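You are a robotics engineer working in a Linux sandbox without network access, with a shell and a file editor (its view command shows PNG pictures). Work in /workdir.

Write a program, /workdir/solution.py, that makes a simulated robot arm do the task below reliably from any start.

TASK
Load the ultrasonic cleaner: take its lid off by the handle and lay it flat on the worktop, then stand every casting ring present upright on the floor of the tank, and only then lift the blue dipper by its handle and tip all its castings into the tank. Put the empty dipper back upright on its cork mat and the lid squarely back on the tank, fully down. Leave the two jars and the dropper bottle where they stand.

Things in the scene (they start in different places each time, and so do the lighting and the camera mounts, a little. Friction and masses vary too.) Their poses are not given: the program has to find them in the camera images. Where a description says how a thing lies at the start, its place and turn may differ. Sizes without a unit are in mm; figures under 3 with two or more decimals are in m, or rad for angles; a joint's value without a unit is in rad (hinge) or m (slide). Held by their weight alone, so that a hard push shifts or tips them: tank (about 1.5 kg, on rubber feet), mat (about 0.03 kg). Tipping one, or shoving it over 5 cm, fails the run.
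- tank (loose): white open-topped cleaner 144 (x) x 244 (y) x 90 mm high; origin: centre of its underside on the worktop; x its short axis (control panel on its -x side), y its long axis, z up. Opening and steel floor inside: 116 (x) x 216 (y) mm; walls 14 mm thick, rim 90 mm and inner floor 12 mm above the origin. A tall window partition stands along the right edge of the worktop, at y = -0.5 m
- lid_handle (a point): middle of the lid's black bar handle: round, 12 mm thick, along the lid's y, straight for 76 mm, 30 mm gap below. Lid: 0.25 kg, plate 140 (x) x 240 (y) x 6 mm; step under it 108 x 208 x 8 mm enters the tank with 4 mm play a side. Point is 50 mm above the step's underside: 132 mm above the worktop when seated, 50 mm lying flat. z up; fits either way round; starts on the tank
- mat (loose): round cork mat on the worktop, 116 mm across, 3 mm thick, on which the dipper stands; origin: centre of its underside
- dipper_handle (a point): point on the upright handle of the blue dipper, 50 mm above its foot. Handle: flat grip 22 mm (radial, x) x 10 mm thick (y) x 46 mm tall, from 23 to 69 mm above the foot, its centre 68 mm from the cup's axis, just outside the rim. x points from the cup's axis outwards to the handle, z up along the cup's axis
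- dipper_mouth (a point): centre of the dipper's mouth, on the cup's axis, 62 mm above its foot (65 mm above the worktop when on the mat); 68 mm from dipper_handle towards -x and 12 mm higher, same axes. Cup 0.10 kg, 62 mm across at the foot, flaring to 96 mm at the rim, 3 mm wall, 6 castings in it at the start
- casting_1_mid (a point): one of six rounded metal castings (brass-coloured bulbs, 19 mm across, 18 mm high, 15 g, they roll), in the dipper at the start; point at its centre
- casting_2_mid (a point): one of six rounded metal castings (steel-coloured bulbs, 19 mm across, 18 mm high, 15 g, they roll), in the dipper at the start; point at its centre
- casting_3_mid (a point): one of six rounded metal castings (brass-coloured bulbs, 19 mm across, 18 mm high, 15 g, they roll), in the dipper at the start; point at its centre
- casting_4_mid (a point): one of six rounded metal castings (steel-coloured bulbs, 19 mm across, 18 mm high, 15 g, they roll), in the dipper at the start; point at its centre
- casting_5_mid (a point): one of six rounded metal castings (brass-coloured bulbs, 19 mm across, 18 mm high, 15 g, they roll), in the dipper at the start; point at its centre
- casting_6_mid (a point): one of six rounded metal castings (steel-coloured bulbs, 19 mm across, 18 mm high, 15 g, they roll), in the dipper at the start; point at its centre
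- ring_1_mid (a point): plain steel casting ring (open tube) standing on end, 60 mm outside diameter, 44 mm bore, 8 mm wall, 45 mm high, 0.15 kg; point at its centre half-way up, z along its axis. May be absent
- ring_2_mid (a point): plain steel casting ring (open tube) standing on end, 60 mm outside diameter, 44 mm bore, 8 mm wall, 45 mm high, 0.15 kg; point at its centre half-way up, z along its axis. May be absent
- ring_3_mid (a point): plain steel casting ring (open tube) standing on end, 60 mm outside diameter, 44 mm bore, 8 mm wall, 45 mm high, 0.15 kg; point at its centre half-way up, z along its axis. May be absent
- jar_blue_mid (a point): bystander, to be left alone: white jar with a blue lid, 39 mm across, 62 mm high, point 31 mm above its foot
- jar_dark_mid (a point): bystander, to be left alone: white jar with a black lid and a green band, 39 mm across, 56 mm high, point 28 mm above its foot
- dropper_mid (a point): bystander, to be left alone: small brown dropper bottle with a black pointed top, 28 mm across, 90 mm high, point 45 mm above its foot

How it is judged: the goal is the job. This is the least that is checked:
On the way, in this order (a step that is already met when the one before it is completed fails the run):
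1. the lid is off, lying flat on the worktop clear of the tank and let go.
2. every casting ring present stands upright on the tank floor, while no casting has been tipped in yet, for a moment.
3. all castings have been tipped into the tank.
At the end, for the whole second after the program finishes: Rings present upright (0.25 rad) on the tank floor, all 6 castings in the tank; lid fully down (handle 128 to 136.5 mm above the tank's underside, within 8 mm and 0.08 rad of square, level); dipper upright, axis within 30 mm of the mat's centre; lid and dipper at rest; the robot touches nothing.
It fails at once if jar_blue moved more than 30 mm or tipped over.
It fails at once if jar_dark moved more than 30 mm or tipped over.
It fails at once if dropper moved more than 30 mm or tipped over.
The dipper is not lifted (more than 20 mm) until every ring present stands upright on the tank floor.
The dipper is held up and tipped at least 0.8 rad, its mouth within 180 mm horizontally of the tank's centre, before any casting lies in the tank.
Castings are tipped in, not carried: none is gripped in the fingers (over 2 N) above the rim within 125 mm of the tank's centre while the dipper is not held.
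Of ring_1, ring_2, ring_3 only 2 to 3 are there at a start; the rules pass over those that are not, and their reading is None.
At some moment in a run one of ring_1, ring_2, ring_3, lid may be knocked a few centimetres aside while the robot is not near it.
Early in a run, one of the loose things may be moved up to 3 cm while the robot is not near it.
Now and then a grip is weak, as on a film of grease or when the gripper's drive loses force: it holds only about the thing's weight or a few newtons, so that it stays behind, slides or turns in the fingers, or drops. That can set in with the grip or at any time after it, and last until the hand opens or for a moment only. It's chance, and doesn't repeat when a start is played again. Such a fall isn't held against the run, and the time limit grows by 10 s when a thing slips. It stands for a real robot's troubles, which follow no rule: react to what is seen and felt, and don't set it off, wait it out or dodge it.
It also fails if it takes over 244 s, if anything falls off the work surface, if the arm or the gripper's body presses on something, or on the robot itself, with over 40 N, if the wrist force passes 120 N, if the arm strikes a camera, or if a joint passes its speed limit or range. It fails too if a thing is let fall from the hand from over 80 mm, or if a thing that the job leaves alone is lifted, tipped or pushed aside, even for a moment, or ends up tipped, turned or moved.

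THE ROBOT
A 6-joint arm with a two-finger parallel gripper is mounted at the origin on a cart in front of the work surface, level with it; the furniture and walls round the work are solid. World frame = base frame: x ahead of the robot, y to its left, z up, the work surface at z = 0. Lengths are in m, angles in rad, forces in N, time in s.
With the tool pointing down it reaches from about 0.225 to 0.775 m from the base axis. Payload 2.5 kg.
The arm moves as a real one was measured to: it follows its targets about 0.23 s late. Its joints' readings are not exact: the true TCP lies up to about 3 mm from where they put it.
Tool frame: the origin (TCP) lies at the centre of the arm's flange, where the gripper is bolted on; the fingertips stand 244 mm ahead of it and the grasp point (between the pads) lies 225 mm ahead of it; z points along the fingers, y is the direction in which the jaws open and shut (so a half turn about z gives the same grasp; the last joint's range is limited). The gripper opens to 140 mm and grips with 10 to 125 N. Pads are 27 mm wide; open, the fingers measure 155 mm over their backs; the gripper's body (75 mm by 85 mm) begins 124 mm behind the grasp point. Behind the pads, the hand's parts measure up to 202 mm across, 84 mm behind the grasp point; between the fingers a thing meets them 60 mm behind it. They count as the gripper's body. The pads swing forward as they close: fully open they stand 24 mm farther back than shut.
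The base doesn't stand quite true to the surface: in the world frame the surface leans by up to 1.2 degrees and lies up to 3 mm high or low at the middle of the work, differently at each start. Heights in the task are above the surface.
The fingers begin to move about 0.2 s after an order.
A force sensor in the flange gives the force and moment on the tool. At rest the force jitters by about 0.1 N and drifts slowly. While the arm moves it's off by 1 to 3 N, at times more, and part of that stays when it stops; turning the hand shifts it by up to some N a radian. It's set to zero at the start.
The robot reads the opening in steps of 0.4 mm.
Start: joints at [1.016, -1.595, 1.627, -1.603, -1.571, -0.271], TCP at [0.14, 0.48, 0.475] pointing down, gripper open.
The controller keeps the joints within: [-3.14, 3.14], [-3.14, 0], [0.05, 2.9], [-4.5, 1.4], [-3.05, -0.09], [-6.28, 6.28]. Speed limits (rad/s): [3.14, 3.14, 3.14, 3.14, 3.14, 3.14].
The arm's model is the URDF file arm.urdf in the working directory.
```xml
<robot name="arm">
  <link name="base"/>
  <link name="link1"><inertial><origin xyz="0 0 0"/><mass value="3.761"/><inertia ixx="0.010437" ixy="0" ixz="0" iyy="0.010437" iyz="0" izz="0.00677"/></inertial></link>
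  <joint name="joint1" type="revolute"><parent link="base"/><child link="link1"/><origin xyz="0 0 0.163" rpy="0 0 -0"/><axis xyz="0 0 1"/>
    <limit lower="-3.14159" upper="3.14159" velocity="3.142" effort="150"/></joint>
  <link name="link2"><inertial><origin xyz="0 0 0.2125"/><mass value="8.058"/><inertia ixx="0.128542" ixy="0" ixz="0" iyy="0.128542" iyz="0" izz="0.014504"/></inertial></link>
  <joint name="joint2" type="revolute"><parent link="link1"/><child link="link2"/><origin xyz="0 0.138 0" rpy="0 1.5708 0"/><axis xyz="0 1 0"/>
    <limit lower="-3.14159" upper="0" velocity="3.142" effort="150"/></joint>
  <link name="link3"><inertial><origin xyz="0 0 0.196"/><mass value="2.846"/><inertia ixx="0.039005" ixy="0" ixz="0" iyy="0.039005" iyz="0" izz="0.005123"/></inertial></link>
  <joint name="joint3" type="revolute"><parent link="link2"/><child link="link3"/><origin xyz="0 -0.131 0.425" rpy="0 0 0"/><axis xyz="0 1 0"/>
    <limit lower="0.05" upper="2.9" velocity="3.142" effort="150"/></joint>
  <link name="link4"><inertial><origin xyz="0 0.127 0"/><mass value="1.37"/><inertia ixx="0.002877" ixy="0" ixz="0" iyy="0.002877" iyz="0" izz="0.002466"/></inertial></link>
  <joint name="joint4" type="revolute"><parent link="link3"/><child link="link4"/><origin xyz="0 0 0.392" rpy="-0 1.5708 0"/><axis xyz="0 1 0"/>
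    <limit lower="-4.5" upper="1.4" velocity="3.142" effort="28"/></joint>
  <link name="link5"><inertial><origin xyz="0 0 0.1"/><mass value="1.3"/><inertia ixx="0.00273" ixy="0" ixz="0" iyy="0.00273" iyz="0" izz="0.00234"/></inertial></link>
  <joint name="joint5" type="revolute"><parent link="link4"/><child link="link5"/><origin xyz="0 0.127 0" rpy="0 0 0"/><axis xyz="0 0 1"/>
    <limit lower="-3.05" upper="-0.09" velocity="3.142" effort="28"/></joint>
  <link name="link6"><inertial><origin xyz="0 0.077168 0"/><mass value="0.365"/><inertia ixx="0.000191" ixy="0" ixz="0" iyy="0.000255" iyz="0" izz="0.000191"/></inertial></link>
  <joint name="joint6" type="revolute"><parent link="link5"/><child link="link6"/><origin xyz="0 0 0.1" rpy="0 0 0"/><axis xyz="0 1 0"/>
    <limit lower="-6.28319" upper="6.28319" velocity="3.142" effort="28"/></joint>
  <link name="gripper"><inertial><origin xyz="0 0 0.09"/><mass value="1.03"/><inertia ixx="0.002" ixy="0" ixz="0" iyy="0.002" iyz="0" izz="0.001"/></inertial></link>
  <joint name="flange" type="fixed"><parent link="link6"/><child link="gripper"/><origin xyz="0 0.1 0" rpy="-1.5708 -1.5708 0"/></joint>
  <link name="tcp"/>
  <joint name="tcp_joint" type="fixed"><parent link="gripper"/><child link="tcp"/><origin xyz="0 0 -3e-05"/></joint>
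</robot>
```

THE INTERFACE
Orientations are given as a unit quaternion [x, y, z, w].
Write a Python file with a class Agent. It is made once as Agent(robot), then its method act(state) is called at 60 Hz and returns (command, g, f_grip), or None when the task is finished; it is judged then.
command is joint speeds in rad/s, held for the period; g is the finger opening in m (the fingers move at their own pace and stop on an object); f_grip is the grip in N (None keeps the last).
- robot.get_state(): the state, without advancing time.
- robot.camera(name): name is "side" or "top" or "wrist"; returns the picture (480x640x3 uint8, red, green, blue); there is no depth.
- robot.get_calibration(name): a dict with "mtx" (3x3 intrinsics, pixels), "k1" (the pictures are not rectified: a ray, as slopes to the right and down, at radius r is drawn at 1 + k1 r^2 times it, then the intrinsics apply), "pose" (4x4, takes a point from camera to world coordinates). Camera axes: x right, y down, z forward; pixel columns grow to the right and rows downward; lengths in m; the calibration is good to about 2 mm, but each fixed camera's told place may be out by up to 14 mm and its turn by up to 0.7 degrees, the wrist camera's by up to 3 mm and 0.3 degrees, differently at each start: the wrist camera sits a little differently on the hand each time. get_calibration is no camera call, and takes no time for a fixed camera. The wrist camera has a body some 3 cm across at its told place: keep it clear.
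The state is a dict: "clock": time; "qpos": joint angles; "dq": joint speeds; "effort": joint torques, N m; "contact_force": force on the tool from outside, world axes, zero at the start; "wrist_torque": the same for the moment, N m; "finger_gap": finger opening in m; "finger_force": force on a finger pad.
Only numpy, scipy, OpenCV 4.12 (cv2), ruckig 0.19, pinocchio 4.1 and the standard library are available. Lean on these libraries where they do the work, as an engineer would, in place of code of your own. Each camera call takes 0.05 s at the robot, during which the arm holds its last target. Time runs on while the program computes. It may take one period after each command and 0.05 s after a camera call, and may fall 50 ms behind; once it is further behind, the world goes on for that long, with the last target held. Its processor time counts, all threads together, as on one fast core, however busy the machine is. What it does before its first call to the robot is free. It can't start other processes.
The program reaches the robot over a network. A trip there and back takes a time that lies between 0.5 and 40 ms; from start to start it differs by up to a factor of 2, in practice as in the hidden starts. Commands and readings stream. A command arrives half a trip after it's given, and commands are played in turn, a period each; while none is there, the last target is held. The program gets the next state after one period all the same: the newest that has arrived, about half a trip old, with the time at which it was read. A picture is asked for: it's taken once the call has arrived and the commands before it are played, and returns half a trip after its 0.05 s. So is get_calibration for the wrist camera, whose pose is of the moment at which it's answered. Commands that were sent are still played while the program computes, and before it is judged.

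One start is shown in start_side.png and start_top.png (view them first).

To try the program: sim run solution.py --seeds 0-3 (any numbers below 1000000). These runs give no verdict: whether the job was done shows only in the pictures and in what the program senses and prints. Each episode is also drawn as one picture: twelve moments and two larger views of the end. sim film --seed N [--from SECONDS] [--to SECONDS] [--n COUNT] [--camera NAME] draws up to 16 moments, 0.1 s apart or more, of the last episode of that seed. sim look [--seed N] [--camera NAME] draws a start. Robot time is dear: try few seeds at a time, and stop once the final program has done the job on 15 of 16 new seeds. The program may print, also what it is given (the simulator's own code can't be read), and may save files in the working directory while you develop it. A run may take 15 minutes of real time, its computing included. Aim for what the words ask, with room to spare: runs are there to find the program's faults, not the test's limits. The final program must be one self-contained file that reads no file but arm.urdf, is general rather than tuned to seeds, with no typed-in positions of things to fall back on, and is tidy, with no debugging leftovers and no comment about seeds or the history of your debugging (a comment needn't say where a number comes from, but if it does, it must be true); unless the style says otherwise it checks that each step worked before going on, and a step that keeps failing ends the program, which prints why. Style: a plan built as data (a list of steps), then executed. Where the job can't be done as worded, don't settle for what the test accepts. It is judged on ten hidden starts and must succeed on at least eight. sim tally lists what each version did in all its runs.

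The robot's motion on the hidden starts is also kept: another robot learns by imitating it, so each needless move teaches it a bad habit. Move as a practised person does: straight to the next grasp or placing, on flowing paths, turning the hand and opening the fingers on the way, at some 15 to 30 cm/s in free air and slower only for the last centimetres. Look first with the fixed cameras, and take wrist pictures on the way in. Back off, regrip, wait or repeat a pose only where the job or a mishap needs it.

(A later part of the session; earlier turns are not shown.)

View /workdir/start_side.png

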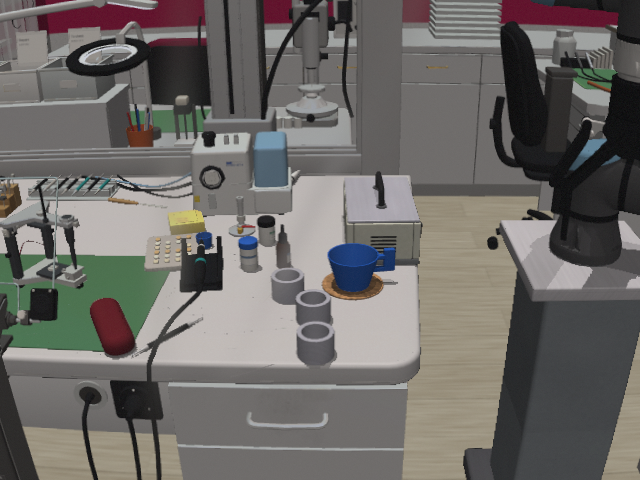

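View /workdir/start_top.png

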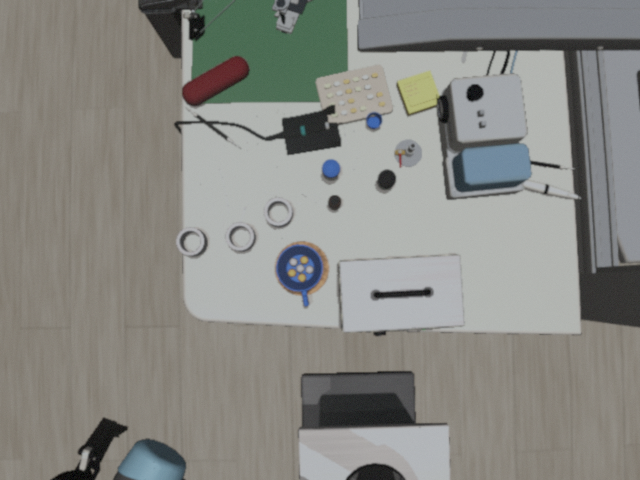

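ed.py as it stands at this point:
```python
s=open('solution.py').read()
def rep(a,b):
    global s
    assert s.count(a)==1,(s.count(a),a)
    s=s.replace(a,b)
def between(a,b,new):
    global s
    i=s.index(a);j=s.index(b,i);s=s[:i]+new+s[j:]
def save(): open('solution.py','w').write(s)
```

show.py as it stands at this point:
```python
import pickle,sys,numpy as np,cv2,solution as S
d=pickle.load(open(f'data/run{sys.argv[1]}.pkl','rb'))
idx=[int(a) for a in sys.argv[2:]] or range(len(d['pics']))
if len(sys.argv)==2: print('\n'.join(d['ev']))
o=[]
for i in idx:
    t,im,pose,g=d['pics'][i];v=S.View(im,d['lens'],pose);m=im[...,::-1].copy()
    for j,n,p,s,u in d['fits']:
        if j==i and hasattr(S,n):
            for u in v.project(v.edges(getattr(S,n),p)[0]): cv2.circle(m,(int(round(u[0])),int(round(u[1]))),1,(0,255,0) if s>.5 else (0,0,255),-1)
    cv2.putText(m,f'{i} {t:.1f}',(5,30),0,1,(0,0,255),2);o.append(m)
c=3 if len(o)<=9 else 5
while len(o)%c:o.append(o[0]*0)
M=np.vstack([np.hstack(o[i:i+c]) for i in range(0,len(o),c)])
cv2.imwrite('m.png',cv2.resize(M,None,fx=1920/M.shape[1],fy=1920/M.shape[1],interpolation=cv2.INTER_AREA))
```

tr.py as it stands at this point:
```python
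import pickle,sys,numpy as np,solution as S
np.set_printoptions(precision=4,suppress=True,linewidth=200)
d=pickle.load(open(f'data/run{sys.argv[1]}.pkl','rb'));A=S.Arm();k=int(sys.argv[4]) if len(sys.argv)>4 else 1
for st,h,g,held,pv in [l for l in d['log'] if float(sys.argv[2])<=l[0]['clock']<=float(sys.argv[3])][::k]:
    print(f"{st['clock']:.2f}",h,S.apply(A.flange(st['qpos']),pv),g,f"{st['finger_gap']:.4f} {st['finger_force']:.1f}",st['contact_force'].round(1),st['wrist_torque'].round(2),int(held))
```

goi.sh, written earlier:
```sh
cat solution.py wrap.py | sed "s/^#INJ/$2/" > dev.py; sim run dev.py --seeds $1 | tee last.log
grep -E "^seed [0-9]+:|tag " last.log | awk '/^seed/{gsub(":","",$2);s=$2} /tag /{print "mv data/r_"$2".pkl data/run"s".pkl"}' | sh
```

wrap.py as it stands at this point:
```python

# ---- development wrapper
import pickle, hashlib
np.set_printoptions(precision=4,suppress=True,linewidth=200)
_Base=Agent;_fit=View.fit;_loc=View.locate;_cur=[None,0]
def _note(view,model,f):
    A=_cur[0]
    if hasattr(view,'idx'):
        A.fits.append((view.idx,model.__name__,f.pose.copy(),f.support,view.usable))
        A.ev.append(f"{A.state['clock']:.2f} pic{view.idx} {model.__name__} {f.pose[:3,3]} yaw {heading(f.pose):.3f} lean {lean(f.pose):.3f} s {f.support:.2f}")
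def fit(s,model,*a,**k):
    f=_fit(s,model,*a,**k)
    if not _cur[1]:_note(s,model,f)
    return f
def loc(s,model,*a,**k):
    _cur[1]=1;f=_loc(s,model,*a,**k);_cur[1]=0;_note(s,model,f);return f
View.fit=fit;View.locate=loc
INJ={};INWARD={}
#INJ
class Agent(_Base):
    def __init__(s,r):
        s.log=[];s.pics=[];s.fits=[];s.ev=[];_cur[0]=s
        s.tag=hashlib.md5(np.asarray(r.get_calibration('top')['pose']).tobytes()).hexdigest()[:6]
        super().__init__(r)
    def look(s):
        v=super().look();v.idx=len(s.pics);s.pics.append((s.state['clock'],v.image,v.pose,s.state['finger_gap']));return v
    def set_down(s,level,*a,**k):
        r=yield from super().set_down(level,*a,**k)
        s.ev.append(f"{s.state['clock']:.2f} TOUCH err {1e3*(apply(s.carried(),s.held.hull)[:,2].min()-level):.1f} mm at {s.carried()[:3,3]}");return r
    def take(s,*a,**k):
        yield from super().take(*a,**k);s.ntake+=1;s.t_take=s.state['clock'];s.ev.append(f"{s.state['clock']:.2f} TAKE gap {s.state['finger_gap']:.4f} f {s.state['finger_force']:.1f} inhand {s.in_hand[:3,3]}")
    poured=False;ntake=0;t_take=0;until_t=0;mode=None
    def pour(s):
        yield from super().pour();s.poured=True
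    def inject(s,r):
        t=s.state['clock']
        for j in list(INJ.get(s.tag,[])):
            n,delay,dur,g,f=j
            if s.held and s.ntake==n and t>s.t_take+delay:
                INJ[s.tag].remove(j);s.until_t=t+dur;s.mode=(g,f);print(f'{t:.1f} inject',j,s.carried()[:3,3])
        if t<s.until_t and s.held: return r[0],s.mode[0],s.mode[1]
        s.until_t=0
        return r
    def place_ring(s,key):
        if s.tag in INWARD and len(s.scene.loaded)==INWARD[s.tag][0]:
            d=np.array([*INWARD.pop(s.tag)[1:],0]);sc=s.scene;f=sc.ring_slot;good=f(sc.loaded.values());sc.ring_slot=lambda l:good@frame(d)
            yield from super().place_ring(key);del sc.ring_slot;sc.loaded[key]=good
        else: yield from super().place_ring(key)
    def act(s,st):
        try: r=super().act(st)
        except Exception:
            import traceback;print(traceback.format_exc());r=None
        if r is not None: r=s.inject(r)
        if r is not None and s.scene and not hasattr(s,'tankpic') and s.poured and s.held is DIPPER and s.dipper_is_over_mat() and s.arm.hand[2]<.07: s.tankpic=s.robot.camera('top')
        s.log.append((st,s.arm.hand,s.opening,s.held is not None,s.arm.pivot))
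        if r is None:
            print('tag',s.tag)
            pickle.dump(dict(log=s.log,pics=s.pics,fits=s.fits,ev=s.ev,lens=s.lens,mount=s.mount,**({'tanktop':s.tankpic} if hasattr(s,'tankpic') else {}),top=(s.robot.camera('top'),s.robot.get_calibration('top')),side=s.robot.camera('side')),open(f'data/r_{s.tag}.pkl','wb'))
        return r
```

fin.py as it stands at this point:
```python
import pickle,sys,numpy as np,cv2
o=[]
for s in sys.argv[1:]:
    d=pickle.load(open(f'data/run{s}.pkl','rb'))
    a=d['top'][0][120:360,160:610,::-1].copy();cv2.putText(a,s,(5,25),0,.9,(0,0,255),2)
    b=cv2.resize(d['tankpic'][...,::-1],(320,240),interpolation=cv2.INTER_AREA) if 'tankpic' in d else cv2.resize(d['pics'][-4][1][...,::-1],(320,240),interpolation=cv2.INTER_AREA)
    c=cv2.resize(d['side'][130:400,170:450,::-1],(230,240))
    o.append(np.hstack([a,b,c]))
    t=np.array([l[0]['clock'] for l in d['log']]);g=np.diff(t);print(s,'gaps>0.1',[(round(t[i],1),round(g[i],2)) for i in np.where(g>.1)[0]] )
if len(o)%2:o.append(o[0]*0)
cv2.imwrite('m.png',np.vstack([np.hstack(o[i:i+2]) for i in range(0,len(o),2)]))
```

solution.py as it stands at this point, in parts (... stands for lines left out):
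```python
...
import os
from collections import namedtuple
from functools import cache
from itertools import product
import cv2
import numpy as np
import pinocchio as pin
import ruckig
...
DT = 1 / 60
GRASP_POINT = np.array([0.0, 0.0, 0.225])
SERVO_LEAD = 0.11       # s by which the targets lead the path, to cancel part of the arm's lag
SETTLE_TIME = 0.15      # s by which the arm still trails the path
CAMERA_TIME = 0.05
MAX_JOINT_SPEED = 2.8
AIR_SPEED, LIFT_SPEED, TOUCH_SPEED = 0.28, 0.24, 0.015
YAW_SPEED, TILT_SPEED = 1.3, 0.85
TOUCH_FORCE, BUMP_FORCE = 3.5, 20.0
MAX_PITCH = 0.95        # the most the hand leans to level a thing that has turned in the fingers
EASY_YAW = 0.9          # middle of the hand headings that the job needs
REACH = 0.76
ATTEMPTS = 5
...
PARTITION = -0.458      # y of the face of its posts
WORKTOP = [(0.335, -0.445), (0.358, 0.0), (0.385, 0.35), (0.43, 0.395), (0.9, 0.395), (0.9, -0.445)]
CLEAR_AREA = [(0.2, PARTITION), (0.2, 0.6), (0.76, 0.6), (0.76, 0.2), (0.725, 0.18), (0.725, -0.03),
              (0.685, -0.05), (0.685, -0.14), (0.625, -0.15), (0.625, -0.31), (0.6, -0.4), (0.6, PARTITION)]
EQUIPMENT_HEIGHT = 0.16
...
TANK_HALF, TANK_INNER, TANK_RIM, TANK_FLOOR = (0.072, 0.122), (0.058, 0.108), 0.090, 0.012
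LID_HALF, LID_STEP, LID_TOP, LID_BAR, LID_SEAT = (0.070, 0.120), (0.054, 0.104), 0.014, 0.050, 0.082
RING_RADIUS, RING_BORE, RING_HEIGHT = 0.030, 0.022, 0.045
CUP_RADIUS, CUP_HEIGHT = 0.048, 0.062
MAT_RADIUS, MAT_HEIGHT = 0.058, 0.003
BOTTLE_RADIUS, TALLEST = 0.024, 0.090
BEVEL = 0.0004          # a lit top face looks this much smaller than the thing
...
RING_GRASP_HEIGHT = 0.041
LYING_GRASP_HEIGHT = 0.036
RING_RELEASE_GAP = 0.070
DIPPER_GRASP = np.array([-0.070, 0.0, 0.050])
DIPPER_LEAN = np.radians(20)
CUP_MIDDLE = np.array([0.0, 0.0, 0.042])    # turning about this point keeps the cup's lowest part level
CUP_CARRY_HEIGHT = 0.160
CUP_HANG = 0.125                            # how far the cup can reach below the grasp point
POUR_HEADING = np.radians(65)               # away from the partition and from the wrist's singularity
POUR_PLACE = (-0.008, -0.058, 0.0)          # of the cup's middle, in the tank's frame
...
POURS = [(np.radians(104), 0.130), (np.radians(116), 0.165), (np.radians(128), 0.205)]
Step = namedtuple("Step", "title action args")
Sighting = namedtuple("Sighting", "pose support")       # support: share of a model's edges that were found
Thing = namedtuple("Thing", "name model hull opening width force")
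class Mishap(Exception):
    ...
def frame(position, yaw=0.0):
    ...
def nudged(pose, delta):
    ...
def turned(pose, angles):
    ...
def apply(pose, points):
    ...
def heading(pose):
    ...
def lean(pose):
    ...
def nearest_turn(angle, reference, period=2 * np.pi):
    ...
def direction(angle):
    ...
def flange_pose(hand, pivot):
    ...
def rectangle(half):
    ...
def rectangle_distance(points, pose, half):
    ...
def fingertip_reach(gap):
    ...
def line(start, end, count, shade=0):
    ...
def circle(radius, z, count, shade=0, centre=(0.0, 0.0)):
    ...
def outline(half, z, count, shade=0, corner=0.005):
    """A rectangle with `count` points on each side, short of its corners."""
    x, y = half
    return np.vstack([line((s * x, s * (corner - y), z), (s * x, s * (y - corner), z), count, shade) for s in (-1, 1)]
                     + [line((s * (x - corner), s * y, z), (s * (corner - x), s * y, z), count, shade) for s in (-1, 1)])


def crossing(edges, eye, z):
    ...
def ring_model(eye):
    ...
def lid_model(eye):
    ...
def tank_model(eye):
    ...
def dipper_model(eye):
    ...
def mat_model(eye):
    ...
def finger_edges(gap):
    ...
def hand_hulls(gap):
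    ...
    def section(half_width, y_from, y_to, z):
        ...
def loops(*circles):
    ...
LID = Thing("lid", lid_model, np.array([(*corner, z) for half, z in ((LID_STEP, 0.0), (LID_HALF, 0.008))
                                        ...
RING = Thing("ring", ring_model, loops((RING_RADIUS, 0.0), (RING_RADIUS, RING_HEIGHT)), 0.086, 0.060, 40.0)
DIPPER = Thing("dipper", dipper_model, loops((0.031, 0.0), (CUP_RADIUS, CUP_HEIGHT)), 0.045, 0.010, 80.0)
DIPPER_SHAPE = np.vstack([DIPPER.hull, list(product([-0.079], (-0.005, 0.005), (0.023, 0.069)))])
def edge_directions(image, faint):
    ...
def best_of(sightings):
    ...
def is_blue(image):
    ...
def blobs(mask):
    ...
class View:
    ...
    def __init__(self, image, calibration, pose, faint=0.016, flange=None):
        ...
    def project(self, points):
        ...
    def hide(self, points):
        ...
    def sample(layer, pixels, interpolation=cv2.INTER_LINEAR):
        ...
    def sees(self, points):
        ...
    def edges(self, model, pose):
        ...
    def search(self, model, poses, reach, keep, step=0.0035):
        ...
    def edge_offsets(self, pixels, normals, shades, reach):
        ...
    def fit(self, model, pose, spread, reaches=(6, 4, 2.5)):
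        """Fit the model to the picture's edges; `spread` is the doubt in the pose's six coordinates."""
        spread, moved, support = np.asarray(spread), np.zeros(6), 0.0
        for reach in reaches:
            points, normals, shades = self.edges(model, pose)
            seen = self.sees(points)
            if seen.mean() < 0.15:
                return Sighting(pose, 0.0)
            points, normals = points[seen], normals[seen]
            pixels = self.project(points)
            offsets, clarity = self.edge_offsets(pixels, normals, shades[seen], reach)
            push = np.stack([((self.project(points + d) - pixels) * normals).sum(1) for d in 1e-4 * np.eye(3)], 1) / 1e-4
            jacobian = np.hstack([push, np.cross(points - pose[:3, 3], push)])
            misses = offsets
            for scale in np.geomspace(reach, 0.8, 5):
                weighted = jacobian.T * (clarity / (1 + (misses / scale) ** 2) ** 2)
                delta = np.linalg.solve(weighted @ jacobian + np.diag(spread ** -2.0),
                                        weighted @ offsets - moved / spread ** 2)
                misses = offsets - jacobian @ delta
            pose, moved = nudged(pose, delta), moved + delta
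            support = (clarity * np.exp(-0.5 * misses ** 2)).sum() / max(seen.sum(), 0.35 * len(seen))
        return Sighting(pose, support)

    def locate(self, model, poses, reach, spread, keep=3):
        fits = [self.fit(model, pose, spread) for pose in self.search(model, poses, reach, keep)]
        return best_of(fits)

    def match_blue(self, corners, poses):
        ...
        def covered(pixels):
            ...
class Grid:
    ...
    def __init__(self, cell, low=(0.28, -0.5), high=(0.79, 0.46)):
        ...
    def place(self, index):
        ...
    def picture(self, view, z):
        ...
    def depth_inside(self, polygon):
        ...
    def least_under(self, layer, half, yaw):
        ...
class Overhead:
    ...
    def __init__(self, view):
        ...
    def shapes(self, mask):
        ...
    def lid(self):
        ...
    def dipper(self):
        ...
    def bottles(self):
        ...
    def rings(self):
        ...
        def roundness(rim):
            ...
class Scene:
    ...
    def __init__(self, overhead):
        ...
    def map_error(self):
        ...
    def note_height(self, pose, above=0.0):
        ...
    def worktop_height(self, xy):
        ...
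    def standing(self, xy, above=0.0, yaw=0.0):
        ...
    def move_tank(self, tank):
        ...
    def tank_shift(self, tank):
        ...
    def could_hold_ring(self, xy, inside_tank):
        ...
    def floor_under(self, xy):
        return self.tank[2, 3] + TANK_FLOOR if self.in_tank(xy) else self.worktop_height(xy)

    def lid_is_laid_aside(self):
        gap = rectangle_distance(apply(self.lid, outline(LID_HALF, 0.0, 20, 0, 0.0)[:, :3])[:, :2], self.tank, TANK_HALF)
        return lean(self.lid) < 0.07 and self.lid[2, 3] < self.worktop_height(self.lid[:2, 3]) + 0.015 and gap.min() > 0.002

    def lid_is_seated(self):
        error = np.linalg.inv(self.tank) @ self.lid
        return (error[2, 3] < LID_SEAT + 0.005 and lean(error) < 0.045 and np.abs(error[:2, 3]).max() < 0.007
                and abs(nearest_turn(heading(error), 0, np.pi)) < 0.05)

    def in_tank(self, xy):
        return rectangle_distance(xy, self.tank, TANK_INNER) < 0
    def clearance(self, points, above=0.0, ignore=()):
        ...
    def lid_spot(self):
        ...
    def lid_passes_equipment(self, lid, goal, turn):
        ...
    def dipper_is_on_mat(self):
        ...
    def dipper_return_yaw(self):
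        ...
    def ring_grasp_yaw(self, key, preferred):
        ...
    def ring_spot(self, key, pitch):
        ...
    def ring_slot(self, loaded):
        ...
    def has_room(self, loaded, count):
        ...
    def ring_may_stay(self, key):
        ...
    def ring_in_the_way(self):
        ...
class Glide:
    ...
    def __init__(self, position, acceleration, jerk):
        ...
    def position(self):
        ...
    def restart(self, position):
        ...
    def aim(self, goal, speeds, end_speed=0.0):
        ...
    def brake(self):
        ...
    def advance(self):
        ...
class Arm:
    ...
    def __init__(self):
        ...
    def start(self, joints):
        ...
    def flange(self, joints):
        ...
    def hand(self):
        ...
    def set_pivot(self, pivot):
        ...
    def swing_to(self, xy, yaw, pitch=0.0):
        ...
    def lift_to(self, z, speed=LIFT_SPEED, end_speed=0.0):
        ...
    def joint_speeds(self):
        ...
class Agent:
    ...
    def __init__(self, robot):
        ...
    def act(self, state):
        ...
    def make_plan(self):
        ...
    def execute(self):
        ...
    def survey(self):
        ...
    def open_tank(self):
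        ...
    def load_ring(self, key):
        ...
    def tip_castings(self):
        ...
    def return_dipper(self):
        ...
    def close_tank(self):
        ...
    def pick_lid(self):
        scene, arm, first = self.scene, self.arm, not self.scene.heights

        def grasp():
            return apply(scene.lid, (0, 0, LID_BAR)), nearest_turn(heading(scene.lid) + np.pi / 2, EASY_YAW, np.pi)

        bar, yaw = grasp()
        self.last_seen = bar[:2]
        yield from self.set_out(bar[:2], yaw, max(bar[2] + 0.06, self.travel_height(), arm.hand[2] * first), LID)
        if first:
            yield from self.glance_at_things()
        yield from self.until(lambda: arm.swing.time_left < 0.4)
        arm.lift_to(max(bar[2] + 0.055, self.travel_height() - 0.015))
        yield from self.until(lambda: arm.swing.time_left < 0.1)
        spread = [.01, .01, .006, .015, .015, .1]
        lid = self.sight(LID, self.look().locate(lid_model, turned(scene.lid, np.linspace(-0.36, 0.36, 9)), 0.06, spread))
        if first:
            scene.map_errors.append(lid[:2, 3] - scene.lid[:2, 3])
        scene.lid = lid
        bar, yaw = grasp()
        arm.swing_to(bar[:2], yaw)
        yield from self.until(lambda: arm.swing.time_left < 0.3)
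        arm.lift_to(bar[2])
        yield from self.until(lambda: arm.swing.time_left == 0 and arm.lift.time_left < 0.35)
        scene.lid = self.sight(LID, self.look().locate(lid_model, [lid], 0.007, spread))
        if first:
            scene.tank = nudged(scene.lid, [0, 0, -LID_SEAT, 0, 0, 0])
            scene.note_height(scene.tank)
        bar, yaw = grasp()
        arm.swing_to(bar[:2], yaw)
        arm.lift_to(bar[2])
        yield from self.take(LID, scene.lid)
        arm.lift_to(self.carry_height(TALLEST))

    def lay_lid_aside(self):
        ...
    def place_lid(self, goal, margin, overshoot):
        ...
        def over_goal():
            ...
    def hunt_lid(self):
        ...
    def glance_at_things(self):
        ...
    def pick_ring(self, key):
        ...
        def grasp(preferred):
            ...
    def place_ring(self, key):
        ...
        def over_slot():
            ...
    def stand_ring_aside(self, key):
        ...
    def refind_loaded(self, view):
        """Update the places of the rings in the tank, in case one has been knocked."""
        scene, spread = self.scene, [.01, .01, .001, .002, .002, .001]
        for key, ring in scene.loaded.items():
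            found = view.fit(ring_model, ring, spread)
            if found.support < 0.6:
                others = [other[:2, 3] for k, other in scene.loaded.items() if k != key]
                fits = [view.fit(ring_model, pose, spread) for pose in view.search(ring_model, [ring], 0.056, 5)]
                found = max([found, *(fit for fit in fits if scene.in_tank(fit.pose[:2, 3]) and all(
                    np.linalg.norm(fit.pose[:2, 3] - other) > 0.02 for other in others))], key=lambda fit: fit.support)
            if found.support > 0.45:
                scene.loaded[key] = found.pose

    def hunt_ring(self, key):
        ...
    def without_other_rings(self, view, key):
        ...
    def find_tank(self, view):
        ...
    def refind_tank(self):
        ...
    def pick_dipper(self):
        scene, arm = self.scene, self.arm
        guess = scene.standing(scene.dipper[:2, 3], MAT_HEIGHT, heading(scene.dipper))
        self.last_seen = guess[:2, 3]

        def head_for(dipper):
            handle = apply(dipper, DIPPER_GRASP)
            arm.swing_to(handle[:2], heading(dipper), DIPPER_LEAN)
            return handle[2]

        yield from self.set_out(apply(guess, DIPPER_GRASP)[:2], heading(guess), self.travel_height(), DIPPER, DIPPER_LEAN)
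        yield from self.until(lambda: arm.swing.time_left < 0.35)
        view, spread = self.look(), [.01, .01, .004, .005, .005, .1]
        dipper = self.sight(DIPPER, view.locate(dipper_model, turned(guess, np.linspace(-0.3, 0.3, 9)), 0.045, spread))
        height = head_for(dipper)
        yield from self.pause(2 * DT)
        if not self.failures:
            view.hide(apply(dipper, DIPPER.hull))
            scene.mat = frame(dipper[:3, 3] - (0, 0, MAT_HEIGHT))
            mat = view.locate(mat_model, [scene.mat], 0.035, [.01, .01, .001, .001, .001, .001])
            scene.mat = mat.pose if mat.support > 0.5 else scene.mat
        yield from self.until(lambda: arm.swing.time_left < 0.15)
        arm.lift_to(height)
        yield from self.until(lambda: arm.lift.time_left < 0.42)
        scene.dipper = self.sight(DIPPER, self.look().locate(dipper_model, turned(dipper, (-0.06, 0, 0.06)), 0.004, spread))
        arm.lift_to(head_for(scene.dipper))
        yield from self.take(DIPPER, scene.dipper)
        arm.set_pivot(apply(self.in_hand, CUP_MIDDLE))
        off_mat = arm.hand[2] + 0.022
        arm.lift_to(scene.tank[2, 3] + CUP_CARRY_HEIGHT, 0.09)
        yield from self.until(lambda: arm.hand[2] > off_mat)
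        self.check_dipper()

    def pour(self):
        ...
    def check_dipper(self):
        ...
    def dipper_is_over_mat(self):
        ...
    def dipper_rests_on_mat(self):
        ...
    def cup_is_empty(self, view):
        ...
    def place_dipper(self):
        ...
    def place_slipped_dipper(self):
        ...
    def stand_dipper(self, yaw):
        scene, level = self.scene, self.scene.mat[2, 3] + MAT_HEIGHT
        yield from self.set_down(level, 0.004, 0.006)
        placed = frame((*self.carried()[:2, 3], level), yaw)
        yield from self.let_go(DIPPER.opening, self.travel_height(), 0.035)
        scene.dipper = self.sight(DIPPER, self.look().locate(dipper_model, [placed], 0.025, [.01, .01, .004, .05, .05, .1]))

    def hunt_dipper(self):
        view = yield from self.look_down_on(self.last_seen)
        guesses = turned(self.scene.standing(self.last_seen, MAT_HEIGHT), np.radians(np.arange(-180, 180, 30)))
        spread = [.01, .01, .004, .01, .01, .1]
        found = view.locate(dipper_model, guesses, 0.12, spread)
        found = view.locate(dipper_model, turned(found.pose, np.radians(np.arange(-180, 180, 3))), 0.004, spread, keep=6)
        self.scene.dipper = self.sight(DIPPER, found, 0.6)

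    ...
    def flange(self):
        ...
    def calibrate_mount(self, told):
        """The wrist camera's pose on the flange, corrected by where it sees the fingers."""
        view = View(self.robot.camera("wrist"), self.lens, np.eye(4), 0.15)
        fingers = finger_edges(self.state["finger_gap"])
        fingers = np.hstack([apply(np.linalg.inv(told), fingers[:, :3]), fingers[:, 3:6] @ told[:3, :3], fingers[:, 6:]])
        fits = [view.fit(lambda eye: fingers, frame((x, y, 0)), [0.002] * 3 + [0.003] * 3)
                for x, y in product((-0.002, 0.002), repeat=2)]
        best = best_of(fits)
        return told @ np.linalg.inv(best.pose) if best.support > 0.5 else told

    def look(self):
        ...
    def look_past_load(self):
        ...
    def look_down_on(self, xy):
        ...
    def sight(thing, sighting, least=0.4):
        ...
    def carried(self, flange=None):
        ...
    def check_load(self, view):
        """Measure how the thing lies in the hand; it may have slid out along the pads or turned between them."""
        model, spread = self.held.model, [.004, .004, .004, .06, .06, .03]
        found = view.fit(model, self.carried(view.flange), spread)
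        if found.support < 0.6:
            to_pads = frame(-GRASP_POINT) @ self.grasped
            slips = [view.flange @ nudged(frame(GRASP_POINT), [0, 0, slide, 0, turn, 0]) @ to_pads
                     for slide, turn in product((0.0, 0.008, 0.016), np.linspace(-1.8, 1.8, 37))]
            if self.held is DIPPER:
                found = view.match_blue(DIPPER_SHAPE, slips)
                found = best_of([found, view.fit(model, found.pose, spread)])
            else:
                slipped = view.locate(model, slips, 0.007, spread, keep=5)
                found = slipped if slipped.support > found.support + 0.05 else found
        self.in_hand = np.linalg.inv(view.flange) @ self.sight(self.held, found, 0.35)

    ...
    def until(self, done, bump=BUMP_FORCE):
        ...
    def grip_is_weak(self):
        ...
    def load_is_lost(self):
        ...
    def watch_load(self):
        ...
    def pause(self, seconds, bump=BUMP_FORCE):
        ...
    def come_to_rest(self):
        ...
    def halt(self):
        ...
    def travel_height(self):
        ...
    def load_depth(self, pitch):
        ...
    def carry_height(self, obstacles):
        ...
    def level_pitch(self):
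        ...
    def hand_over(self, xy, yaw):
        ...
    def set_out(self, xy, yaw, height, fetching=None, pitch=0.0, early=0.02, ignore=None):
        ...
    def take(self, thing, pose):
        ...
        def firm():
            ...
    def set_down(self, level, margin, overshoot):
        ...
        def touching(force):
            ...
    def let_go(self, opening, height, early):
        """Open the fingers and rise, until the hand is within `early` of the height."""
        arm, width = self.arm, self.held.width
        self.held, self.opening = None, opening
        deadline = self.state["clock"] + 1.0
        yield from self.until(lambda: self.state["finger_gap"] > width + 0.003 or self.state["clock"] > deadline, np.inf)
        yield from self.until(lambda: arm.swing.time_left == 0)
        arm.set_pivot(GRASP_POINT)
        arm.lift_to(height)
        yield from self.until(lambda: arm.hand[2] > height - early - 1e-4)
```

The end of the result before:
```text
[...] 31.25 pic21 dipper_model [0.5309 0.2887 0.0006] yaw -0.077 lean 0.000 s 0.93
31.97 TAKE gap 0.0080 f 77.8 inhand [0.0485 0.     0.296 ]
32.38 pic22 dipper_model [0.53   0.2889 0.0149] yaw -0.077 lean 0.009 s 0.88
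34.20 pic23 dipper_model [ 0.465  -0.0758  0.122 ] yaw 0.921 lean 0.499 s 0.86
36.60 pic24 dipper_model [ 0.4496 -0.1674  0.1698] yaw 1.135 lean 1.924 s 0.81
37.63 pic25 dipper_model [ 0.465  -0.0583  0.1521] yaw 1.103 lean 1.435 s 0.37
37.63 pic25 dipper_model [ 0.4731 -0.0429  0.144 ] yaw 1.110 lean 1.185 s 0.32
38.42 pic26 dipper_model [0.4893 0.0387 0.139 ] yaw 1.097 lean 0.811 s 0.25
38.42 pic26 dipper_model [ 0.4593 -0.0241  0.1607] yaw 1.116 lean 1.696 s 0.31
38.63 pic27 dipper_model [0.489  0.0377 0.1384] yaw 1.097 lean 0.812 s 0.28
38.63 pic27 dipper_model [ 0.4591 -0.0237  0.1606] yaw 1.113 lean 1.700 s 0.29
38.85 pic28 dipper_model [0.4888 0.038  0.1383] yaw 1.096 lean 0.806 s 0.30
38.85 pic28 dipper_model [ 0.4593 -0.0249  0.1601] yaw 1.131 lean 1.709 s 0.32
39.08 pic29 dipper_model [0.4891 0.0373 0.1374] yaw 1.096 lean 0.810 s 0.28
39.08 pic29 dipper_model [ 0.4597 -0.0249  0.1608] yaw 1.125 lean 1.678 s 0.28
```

```bash
cd /workdir; cat > e2.py <<'E'
from ed import *
between('''            to_pads = frame(-GRASP_POINT) @ self.grasped''','''        self.in_hand = np.linalg.inv(view.flange) @ self.sight''','''            to_pads = frame(-GRASP_POINT) @ self.grasped
            slips = [view.flange @ nudged(frame(GRASP_POINT), [0, 0, slide, 0, turn, 0]) @ to_pads
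                     for slide, turn in product((0.0, 0.01, 0.02), np.linspace(-1.8, 1.8, 37))]
            slipped = view.locate(model, slips, 0.0105, spread, keep=5)
            if self.held is DIPPER:
                rough = view.match_blue(DIPPER_SHAPE, slips)
                slipped = best_of([slipped, rough, view.fit(model, rough.pose, spread)])
            found = slipped if slipped.support > found.support + 0.05 else found
''')
save()
E
python e2.py; cat > t12.py <<'E'
import pickle,numpy as np,time
from solution import *
import solution
np.set_printoptions(precision=4,suppress=True)
d=pickle.load(open('data/run13.pkl','rb'))
A=Agent.__new__(Agent);A.held=DIPPER
def view(i):
    t,img,pose,gap=d['pics'][i];fl=pose@np.linalg.inv(d['mount']);v=View(img,d['lens'],pose,flange=fl)
    for h in hand_hulls(gap):v.hide(apply(fl,h))
    return v
f=[x for x in d['fits'] if x[0]==22][0];A.grasped=A.in_hand=np.linalg.inv(view(22).flange)@f[2]
A.sight=lambda th,s,l:(print(round(s.support,2),end=' '),s.pose)[1]
for i in (13,14,15,16,17,18,22,23,24,25,26):
    if i==22:A.in_hand=A.grasped
    v=view(i);t=time.process_time();A.check_load(v);p=A.carried(v.flange);print(i,p[:3,3],round(lean(p),3),round(time.process_time()-t,3))
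E
python t12.py
```

```text
0.9 13 [0.528  0.2887 0.0027] 0.013 0.113
0.89 14 [0.5266 0.289  0.0041] 0.035 0.109
0.91 15 [0.5281 0.2887 0.0029] 0.012 0.004
0.91 16 [0.5285 0.2887 0.0027] 0.006 0.004
0.71 17 [0.511  0.291  0.0188] 0.289 0.107
0.67 18 [0.5175 0.2901 0.0111] 0.308 0.114
0.88 22 [0.5299 0.2889 0.015 ] 0.011 0.004
0.87 23 [ 0.465  -0.0758  0.122 ] 0.499 0.004
0.81 24 [ 0.4496 -0.1673  0.1698] 1.924 0.004
0.51 25 [ 0.4447 -0.1078  0.204 ] 2.371 0.117
0.61 26 [ 0.4301 -0.0638  0.2078] 2.535 0.11
```

```bash
cd /workdir; cat > e3.py <<'E'
from ed import *
rep('''            if self.held is DIPPER:
                rough = view.match_blue(DIPPER_SHAPE, slips)
                slipped = best_of([slipped, rough, view.fit(model, rough.pose, spread)])
''','''            if self.held is DIPPER and slipped.support < 0.75:
                rough = view.match_blue(DIPPER_SHAPE, slips)
                slipped = best_of([rough, view.fit(model, rough.pose, spread)])
''')
# line lengths and small tidying
rep('''    x, y = half
    return np.vstack([line((s * x, s * (corner - y), z), (s * x, s * (y - corner), z), count, shade) for s in (-1, 1)]
                     + [line((s * (x - corner), s * y, z), (s * (corner - x), s * y, z), count, shade) for s in (-1, 1)])
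''','''    x, y = half
    sides = [((x, corner - y), (x, y - corner)), ((x - corner, y), (corner - x, y))]
    return np.vstack([line((*s * start, z), (*s * end, z), count, shade)
                      for start, end in np.array(sides) for s in (-1, 1)])
''')
rep('''            push = np.stack([((self.project(points + d) - pixels) * normals).sum(1) for d in 1e-4 * np.eye(3)], 1) / 1e-4
''','''            push = np.stack([((self.project(points + 1e-4 * d) - pixels) * normals).sum(1) / 1e-4
                             for d in np.eye(3)], 1)
''')
rep('''        fits = [self.fit(model, pose, spread) for pose in self.search(model, poses, reach, keep)]
        return best_of(fits)
''','''        return best_of(self.fit(model, pose, spread) for pose in self.search(model, poses, reach, keep))
''')
between('''        gap = rectangle_distance(apply(self.lid, outline''','''
    def lid_is_seated''','''        border = apply(self.lid, outline(LID_HALF, 0.0, 20, 0, 0.0)[:, :3])[:, :2]
        return (lean(self.lid) < 0.07 and self.lid[2, 3] < self.worktop_height(self.lid[:2, 3]) + 0.015
                and rectangle_distance(border, self.tank, TANK_HALF).min() > 0.002)
''')
rep('''        lid = self.sight(LID, self.look().locate(lid_model, turned(scene.lid, np.linspace(-0.36, 0.36, 9)), 0.06, spread))
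''','''        guesses = turned(scene.lid, np.linspace(-0.36, 0.36, 9))
        lid = self.sight(LID, self.look().locate(lid_model, guesses, 0.06, spread))
''')
rep('''        yield from self.set_out(apply(guess, DIPPER_GRASP)[:2], heading(guess), self.travel_height(), DIPPER, DIPPER_LEAN)
''','''        yield from self.set_out(apply(guess, DIPPER_GRASP)[:2], heading(guess), self.travel_height(),
                                DIPPER, DIPPER_LEAN)
''')
rep('''        scene.dipper = self.sight(DIPPER, self.look().locate(dipper_model, turned(dipper, (-0.06, 0, 0.06)), 0.004, spread))
''','''        guesses = turned(dipper, (-0.06, 0, 0.06))
        scene.dipper = self.sight(DIPPER, self.look().locate(dipper_model, guesses, 0.004, spread))
''')
rep('''        scene.dipper = self.sight(DIPPER, self.look().locate(dipper_model, [placed], 0.025, [.01, .01, .004, .05, .05, .1]))
''','''        found = self.look().locate(dipper_model, [placed], 0.025, [.01, .01, .004, .05, .05, .1])
        scene.dipper = self.sight(DIPPER, found)
''')
rep('''        found = view.locate(dipper_model, turned(found.pose, np.radians(np.arange(-180, 180, 3))), 0.004, spread, keep=6)
        self.scene.dipper = self.sight(DIPPER, found, 0.6)
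''','''        guesses = turned(found.pose, np.radians(np.arange(-180, 180, 3)))
        self.scene.dipper = self.sight(DIPPER, view.locate(dipper_model, guesses, 0.004, spread, keep=6), 0.6)
''')
rep('''        fingers = np.hstack([apply(np.linalg.inv(told), fingers[:, :3]), fingers[:, 3:6] @ told[:3, :3], fingers[:, 6:]])
        fits = [view.fit(lambda eye: fingers, frame((x, y, 0)), [0.002] * 3 + [0.003] * 3)
                for x, y in product((-0.002, 0.002), repeat=2)]
        best = best_of(fits)
''','''        fingers[:, :3], fingers[:, 3:6] = apply(np.linalg.inv(told), fingers[:, :3]), fingers[:, 3:6] @ told[:3, :3]
        best = best_of(view.fit(lambda eye: fingers, frame((x, y, 0)), [0.002] * 3 + [0.003] * 3)
                       for x, y in product((-0.002, 0.002), repeat=2))
''')
rep('''        yield from self.until(lambda: self.state["finger_gap"] > width + 0.003 or self.state["clock"] > deadline, np.inf)
''','''        yield from self.until(lambda: self.state["finger_gap"] > width + 0.003 or self.state["clock"] > deadline,
                              bump=np.inf)
''')
rep('''                found = max([found, *(fit for fit in fits if scene.in_tank(fit.pose[:2, 3]) and all(
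                    np.linalg.norm(fit.pose[:2, 3] - other) > 0.02 for other in others))], key=lambda fit: fit.support)
''','''                found = best_of([found, *(fit for fit in fits if scene.in_tank(fit.pose[:2, 3]) and all(
                    np.linalg.norm(fit.pose[:2, 3] - other) > 0.02 for other in others))])
''')
save()
E
python e3.py; awk 'length>120{print FILENAME":"FNR": "length}' solution.py; python t12.py; python - <<'E'
import ast,re,numpy as np
s=open('/workdir/solution.py').read();t=ast.parse(s)
names=set()
for n in ast.walk(t):
    if isinstance(n,(ast.FunctionDef,ast.ClassDef)):names.add(n.name)
    if isinstance(n,ast.Name) and isinstance(n.ctx,ast.Store):names.add(n.id)
    if isinstance(n,ast.Attribute) and isinstance(n.ctx,ast.Store):names.add(n.attr)
print([n for n in names if len(re.findall(r'\b'+n+r'\b',s))<2])
import solution,v2
print(np.abs(solution.outline((.05,.1),.01,5,1)-v2.outline((.05,.1),.01,5,1)).max())
E
```

```text
0.9 13 [0.528  0.2887 0.0027] 0.013 0.1
0.89 14 [0.5266 0.289  0.0041] 0.035 0.096
0.91 15 [0.5281 0.2887 0.0029] 0.012 0.004
0.91 16 [0.5285 0.2887 0.0027] 0.006 0.004
0.71 17 [0.511  0.291  0.0188] 0.289 0.108
0.67 18 [0.5175 0.2901 0.0111] 0.308 0.108
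0.88 22 [0.5299 0.2889 0.015 ] 0.011 0.004
0.87 23 [ 0.465  -0.0758  0.122 ] 0.499 0.004
0.81 24 [ 0.4496 -0.1673  0.1698] 1.924 0.004
0.37 25 [ 0.465  -0.0584  0.1525] 1.442 0.109
0.34 26 [ 0.4574 -0.0235  0.1618] 1.719 0.111
['max_jerk', 'act', 'Agent', 'max_acceleration', 'current_acceleration', 'current_velocity', 'synchronization']
0.0
```

```bash
cd /workdir; python - <<'E'
s=open('wrap.py').read()
s=s.replace("INJ={};INWARD={}","INJ={};INWARD={};SHIFT={}")
s=s.replace("    def inject(s,r):","""    def open_tank(s):
        yield from super().open_tank()
        if s.tag in SHIFT:
            d=SHIFT.pop(s.tag);print('true tank',s.scene.tank[:3,3],heading(s.scene.tank));s.scene.tank=nudged(s.scene.tank,[d[0],d[1],0,0,0,d[2]])
    def inject(s,r):""")
open('wrap.py','w').write(s)
s=open('fin.py').read()
s=s.replace("b=cv2.resize(d['tankpic'][...,::-1],(320,240),interpolation=cv2.INTER_AREA) if 'tankpic' in d else","b=tankcrop(d) if 'tanktop' in d else")
s=s.replace("o=[]\n","""o=[]
def tankcrop(d):
    from solution import View
    c=d['top'][1];v=View(d['tanktop'],c,np.asarray(c['pose']));p=[f for f in d['fits'] if f[1]=='lid_model'][-1][2][:3,3]*(1,1,.4)
    u,w=v.project(p).astype(int);return cv2.resize(np.clip(d['tanktop'][w-51:w+51,u-68:u+68,::-1]*1.3,0,255).astype(np.uint8),(320,240),interpolation=cv2.INTER_CUBIC)
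""",1)
open('fin.py','w').write(s)
E
sh goi.sh 11 "INJ={'2310e2':[(4,0.0,9,0.01008,10)]};SHIFT={'2310e2':(0.018,-0.022,0.05)}"; sim tally | tail -2; python show.py 11 | grep -E "tank|TOUCH"; python fin.py 11
```

```text
seed 11: ran (49.78 s, 0.77 s of it while the program computed)
  peaks (forces smoothed over 0.04 s; joint_speed as a share of its limit): {'wrist_N': 16.97, 'joint_speed': 0.57}
  printed:
    true tank [ 0.4271 -0.1043 -0.0048] -0.10118951824394082
    27.8 inject (4, 0.0, 9, 0.01008, 10) [ 0.4468  0.3132 -0.0066]
    28.4 s, tip the castings in: the dipper has slid or turned in the fingers
    Done.
    tag 2310e2
seed 11 drawn, picture: /workdir/pics/film_75_11.png
1 run
version 13, dev.py: 1 runs, on seeds 11; peak wrist force 17 N, highest fall 69 mm, largest shift of a thing to be left alone 0 mm
The program as it stands hasn't run.
8.31 TOUCH err -4.4 mm at [ 0.4799  0.1279 -0.0066]
13.71 pic6 tank_model [ 0.4464 -0.1265 -0.0049] yaw -0.034 lean 0.013 s 0.15
13.71 pic6 tank_model [ 0.4278 -0.1059 -0.0046] yaw -0.117 lean 0.014 s 0.64
14.76 pic7 tank_model [ 0.4445 -0.1258 -0.0048] yaw -0.056 lean 0.014 s 0.18
14.76 pic7 tank_model [ 0.4272 -0.1066 -0.0051] yaw -0.105 lean 0.014 s 0.55
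16.59 TOUCH err -1.5 mm at [ 0.4341 -0.0378  0.0063]
23.08 pic10 tank_model [ 0.4272 -0.1075 -0.0055] yaw -0.106 lean 0.013 s 0.64
23.08 pic10 tank_model [ 0.4272 -0.1075 -0.0056] yaw -0.108 lean 0.014 s 0.66
24.28 TOUCH err -0.8 mm at [ 0.4269 -0.1074  0.0069]
29.68 TOUCH err -5.0 mm at [ 0.4421  0.3074 -0.0084]
40.29 TOUCH err -0.6 mm at [ 0.4458  0.317  -0.0048]
47.26 TOUCH err -2.2 mm at [ 0.4271 -0.1066  0.0762]
11 gaps>0.1 [(np.float64(0.0), np.float64(0.72)), (np.float64(28.2), np.float64(0.12)), (np.float64(28.4), np.float64(0.12)), (np.float64(28.9), np.float64(0.18))]
```

View /workdir/m.png

```bash
cd /workdir; sim film --seed 11 --from 34 --to 38.5 --n 16 --camera side; python show.py 11 | grep -E "dipper|TAKE"
```

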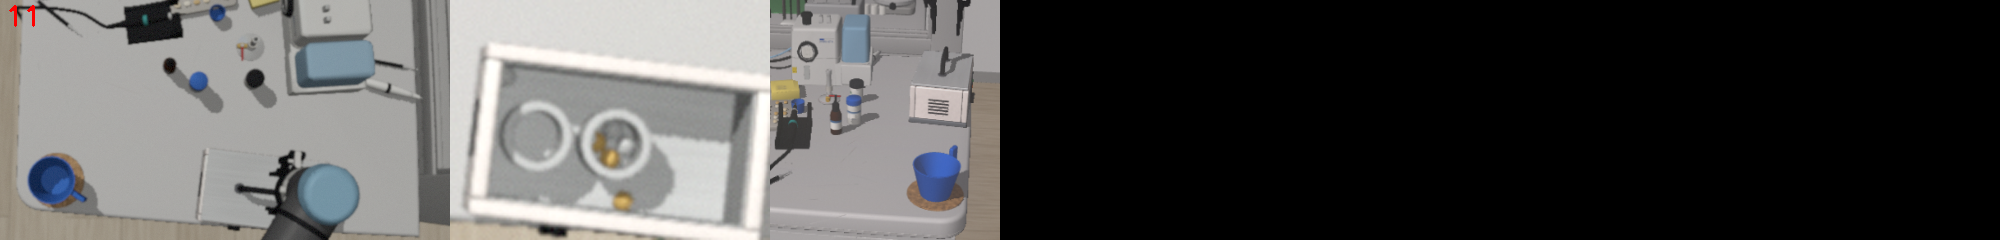

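```text
picture: /workdir/pics/part_6_11.png
2.07 pic0 dipper_model [ 0.4475  0.3121 -0.0025] yaw 0.847 lean 0.000 s 0.68
4.87 TAKE gap 0.0092 f 49.5 inhand [-0.0004  0.      0.2751]
11.66 TAKE gap 0.0583 f 41.0 inhand [-0.0001  0.      0.269 ]
20.25 TAKE gap 0.0579 f 41.0 inhand [-0.0002  0.      0.2697]
26.52 pic12 dipper_model [ 0.4466  0.315  -0.0041] yaw 0.854 lean 0.000 s 0.71
27.11 pic13 dipper_model [ 0.4467  0.3133 -0.0066] yaw 0.846 lean 0.000 s 0.92
27.82 TAKE gap 0.0076 f 77.8 inhand [0.0485 0.     0.296 ]
28.24 pic14 dipper_model [0.4445 0.3171 0.0031] yaw 0.847 lean 0.078 s 0.48
28.24 pic14 dipper_model [ 0.4443  0.3108 -0.0034] yaw 0.846 lean 0.033 s 0.86
28.40 pic15 dipper_model [0.4434 0.3136 0.0103] yaw 0.847 lean 0.026 s 0.29
28.40 pic15 dipper_model [ 0.4428  0.3084 -0.0036] yaw 0.845 lean 0.029 s 0.89
28.97 pic16 dipper_model [0.4421 0.3111 0.0201] yaw 0.843 lean 0.008 s 0.27
28.97 pic16 dipper_model [ 0.4399  0.3051 -0.0017] yaw 0.845 lean 0.071 s 0.82
29.07 pic17 dipper_model [ 0.4421  0.3073 -0.0039] yaw 0.843 lean 0.027 s 0.92
30.19 pic18 dipper_model [ 0.4425  0.3081 -0.004 ] yaw 0.853 lean 0.015 s 0.92
30.34 pic19 dipper_model [ 0.4423  0.3088 -0.0039] yaw 0.852 lean 0.000 s 0.92
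30.82 pic20 dipper_model [ 0.4424  0.3087 -0.0067] yaw 0.855 lean 0.001 s 0.93
31.54 TAKE gap 0.0076 f 77.8 inhand [0.0485 0.     0.296 ]
31.97 pic21 dipper_model [0.4425 0.3086 0.0085] yaw 0.855 lean 0.008 s 0.87
33.98 pic22 dipper_model [ 0.4096 -0.1069  0.1196] yaw 1.094 lean 0.504 s 0.91
36.23 pic23 dipper_model [ 0.3971 -0.1976  0.1326] yaw 1.137 lean 1.798 s 0.87
38.68 pic24 dipper_model [0.4361 0.2332 0.1169] yaw 1.055 lean 0.279 s 0.89
40.99 pic25 dipper_model [ 0.4451  0.316  -0.0038] yaw 1.042 lean 0.024 s 0.88
43.86 TAKE gap 0.0096 f 49.4 inhand [0.0004 0.     0.275 ]
```

View /workdir/pics/part_6_11.png

```bash
cd /workdir; cat tr.py; python tr.py 11 33.5 37.5 | cut -c1-170
```

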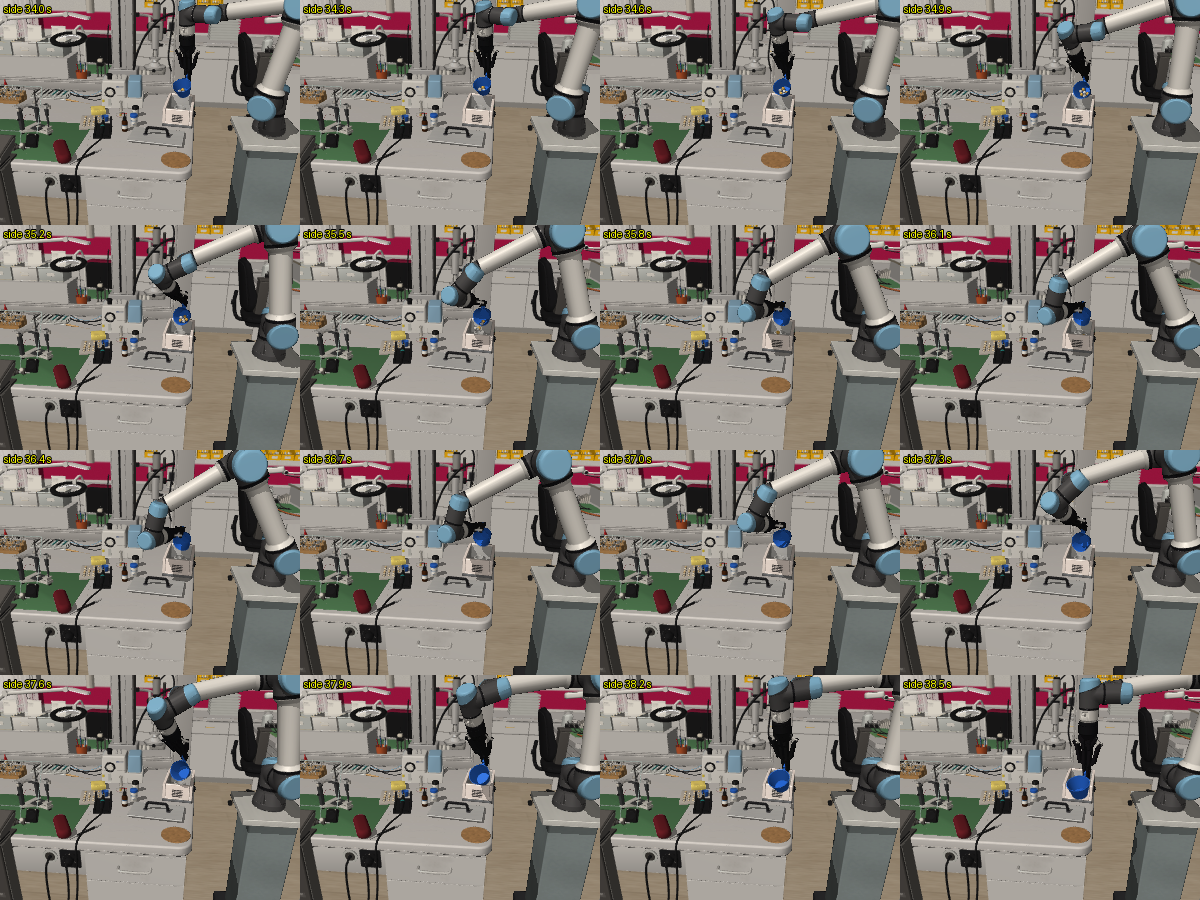

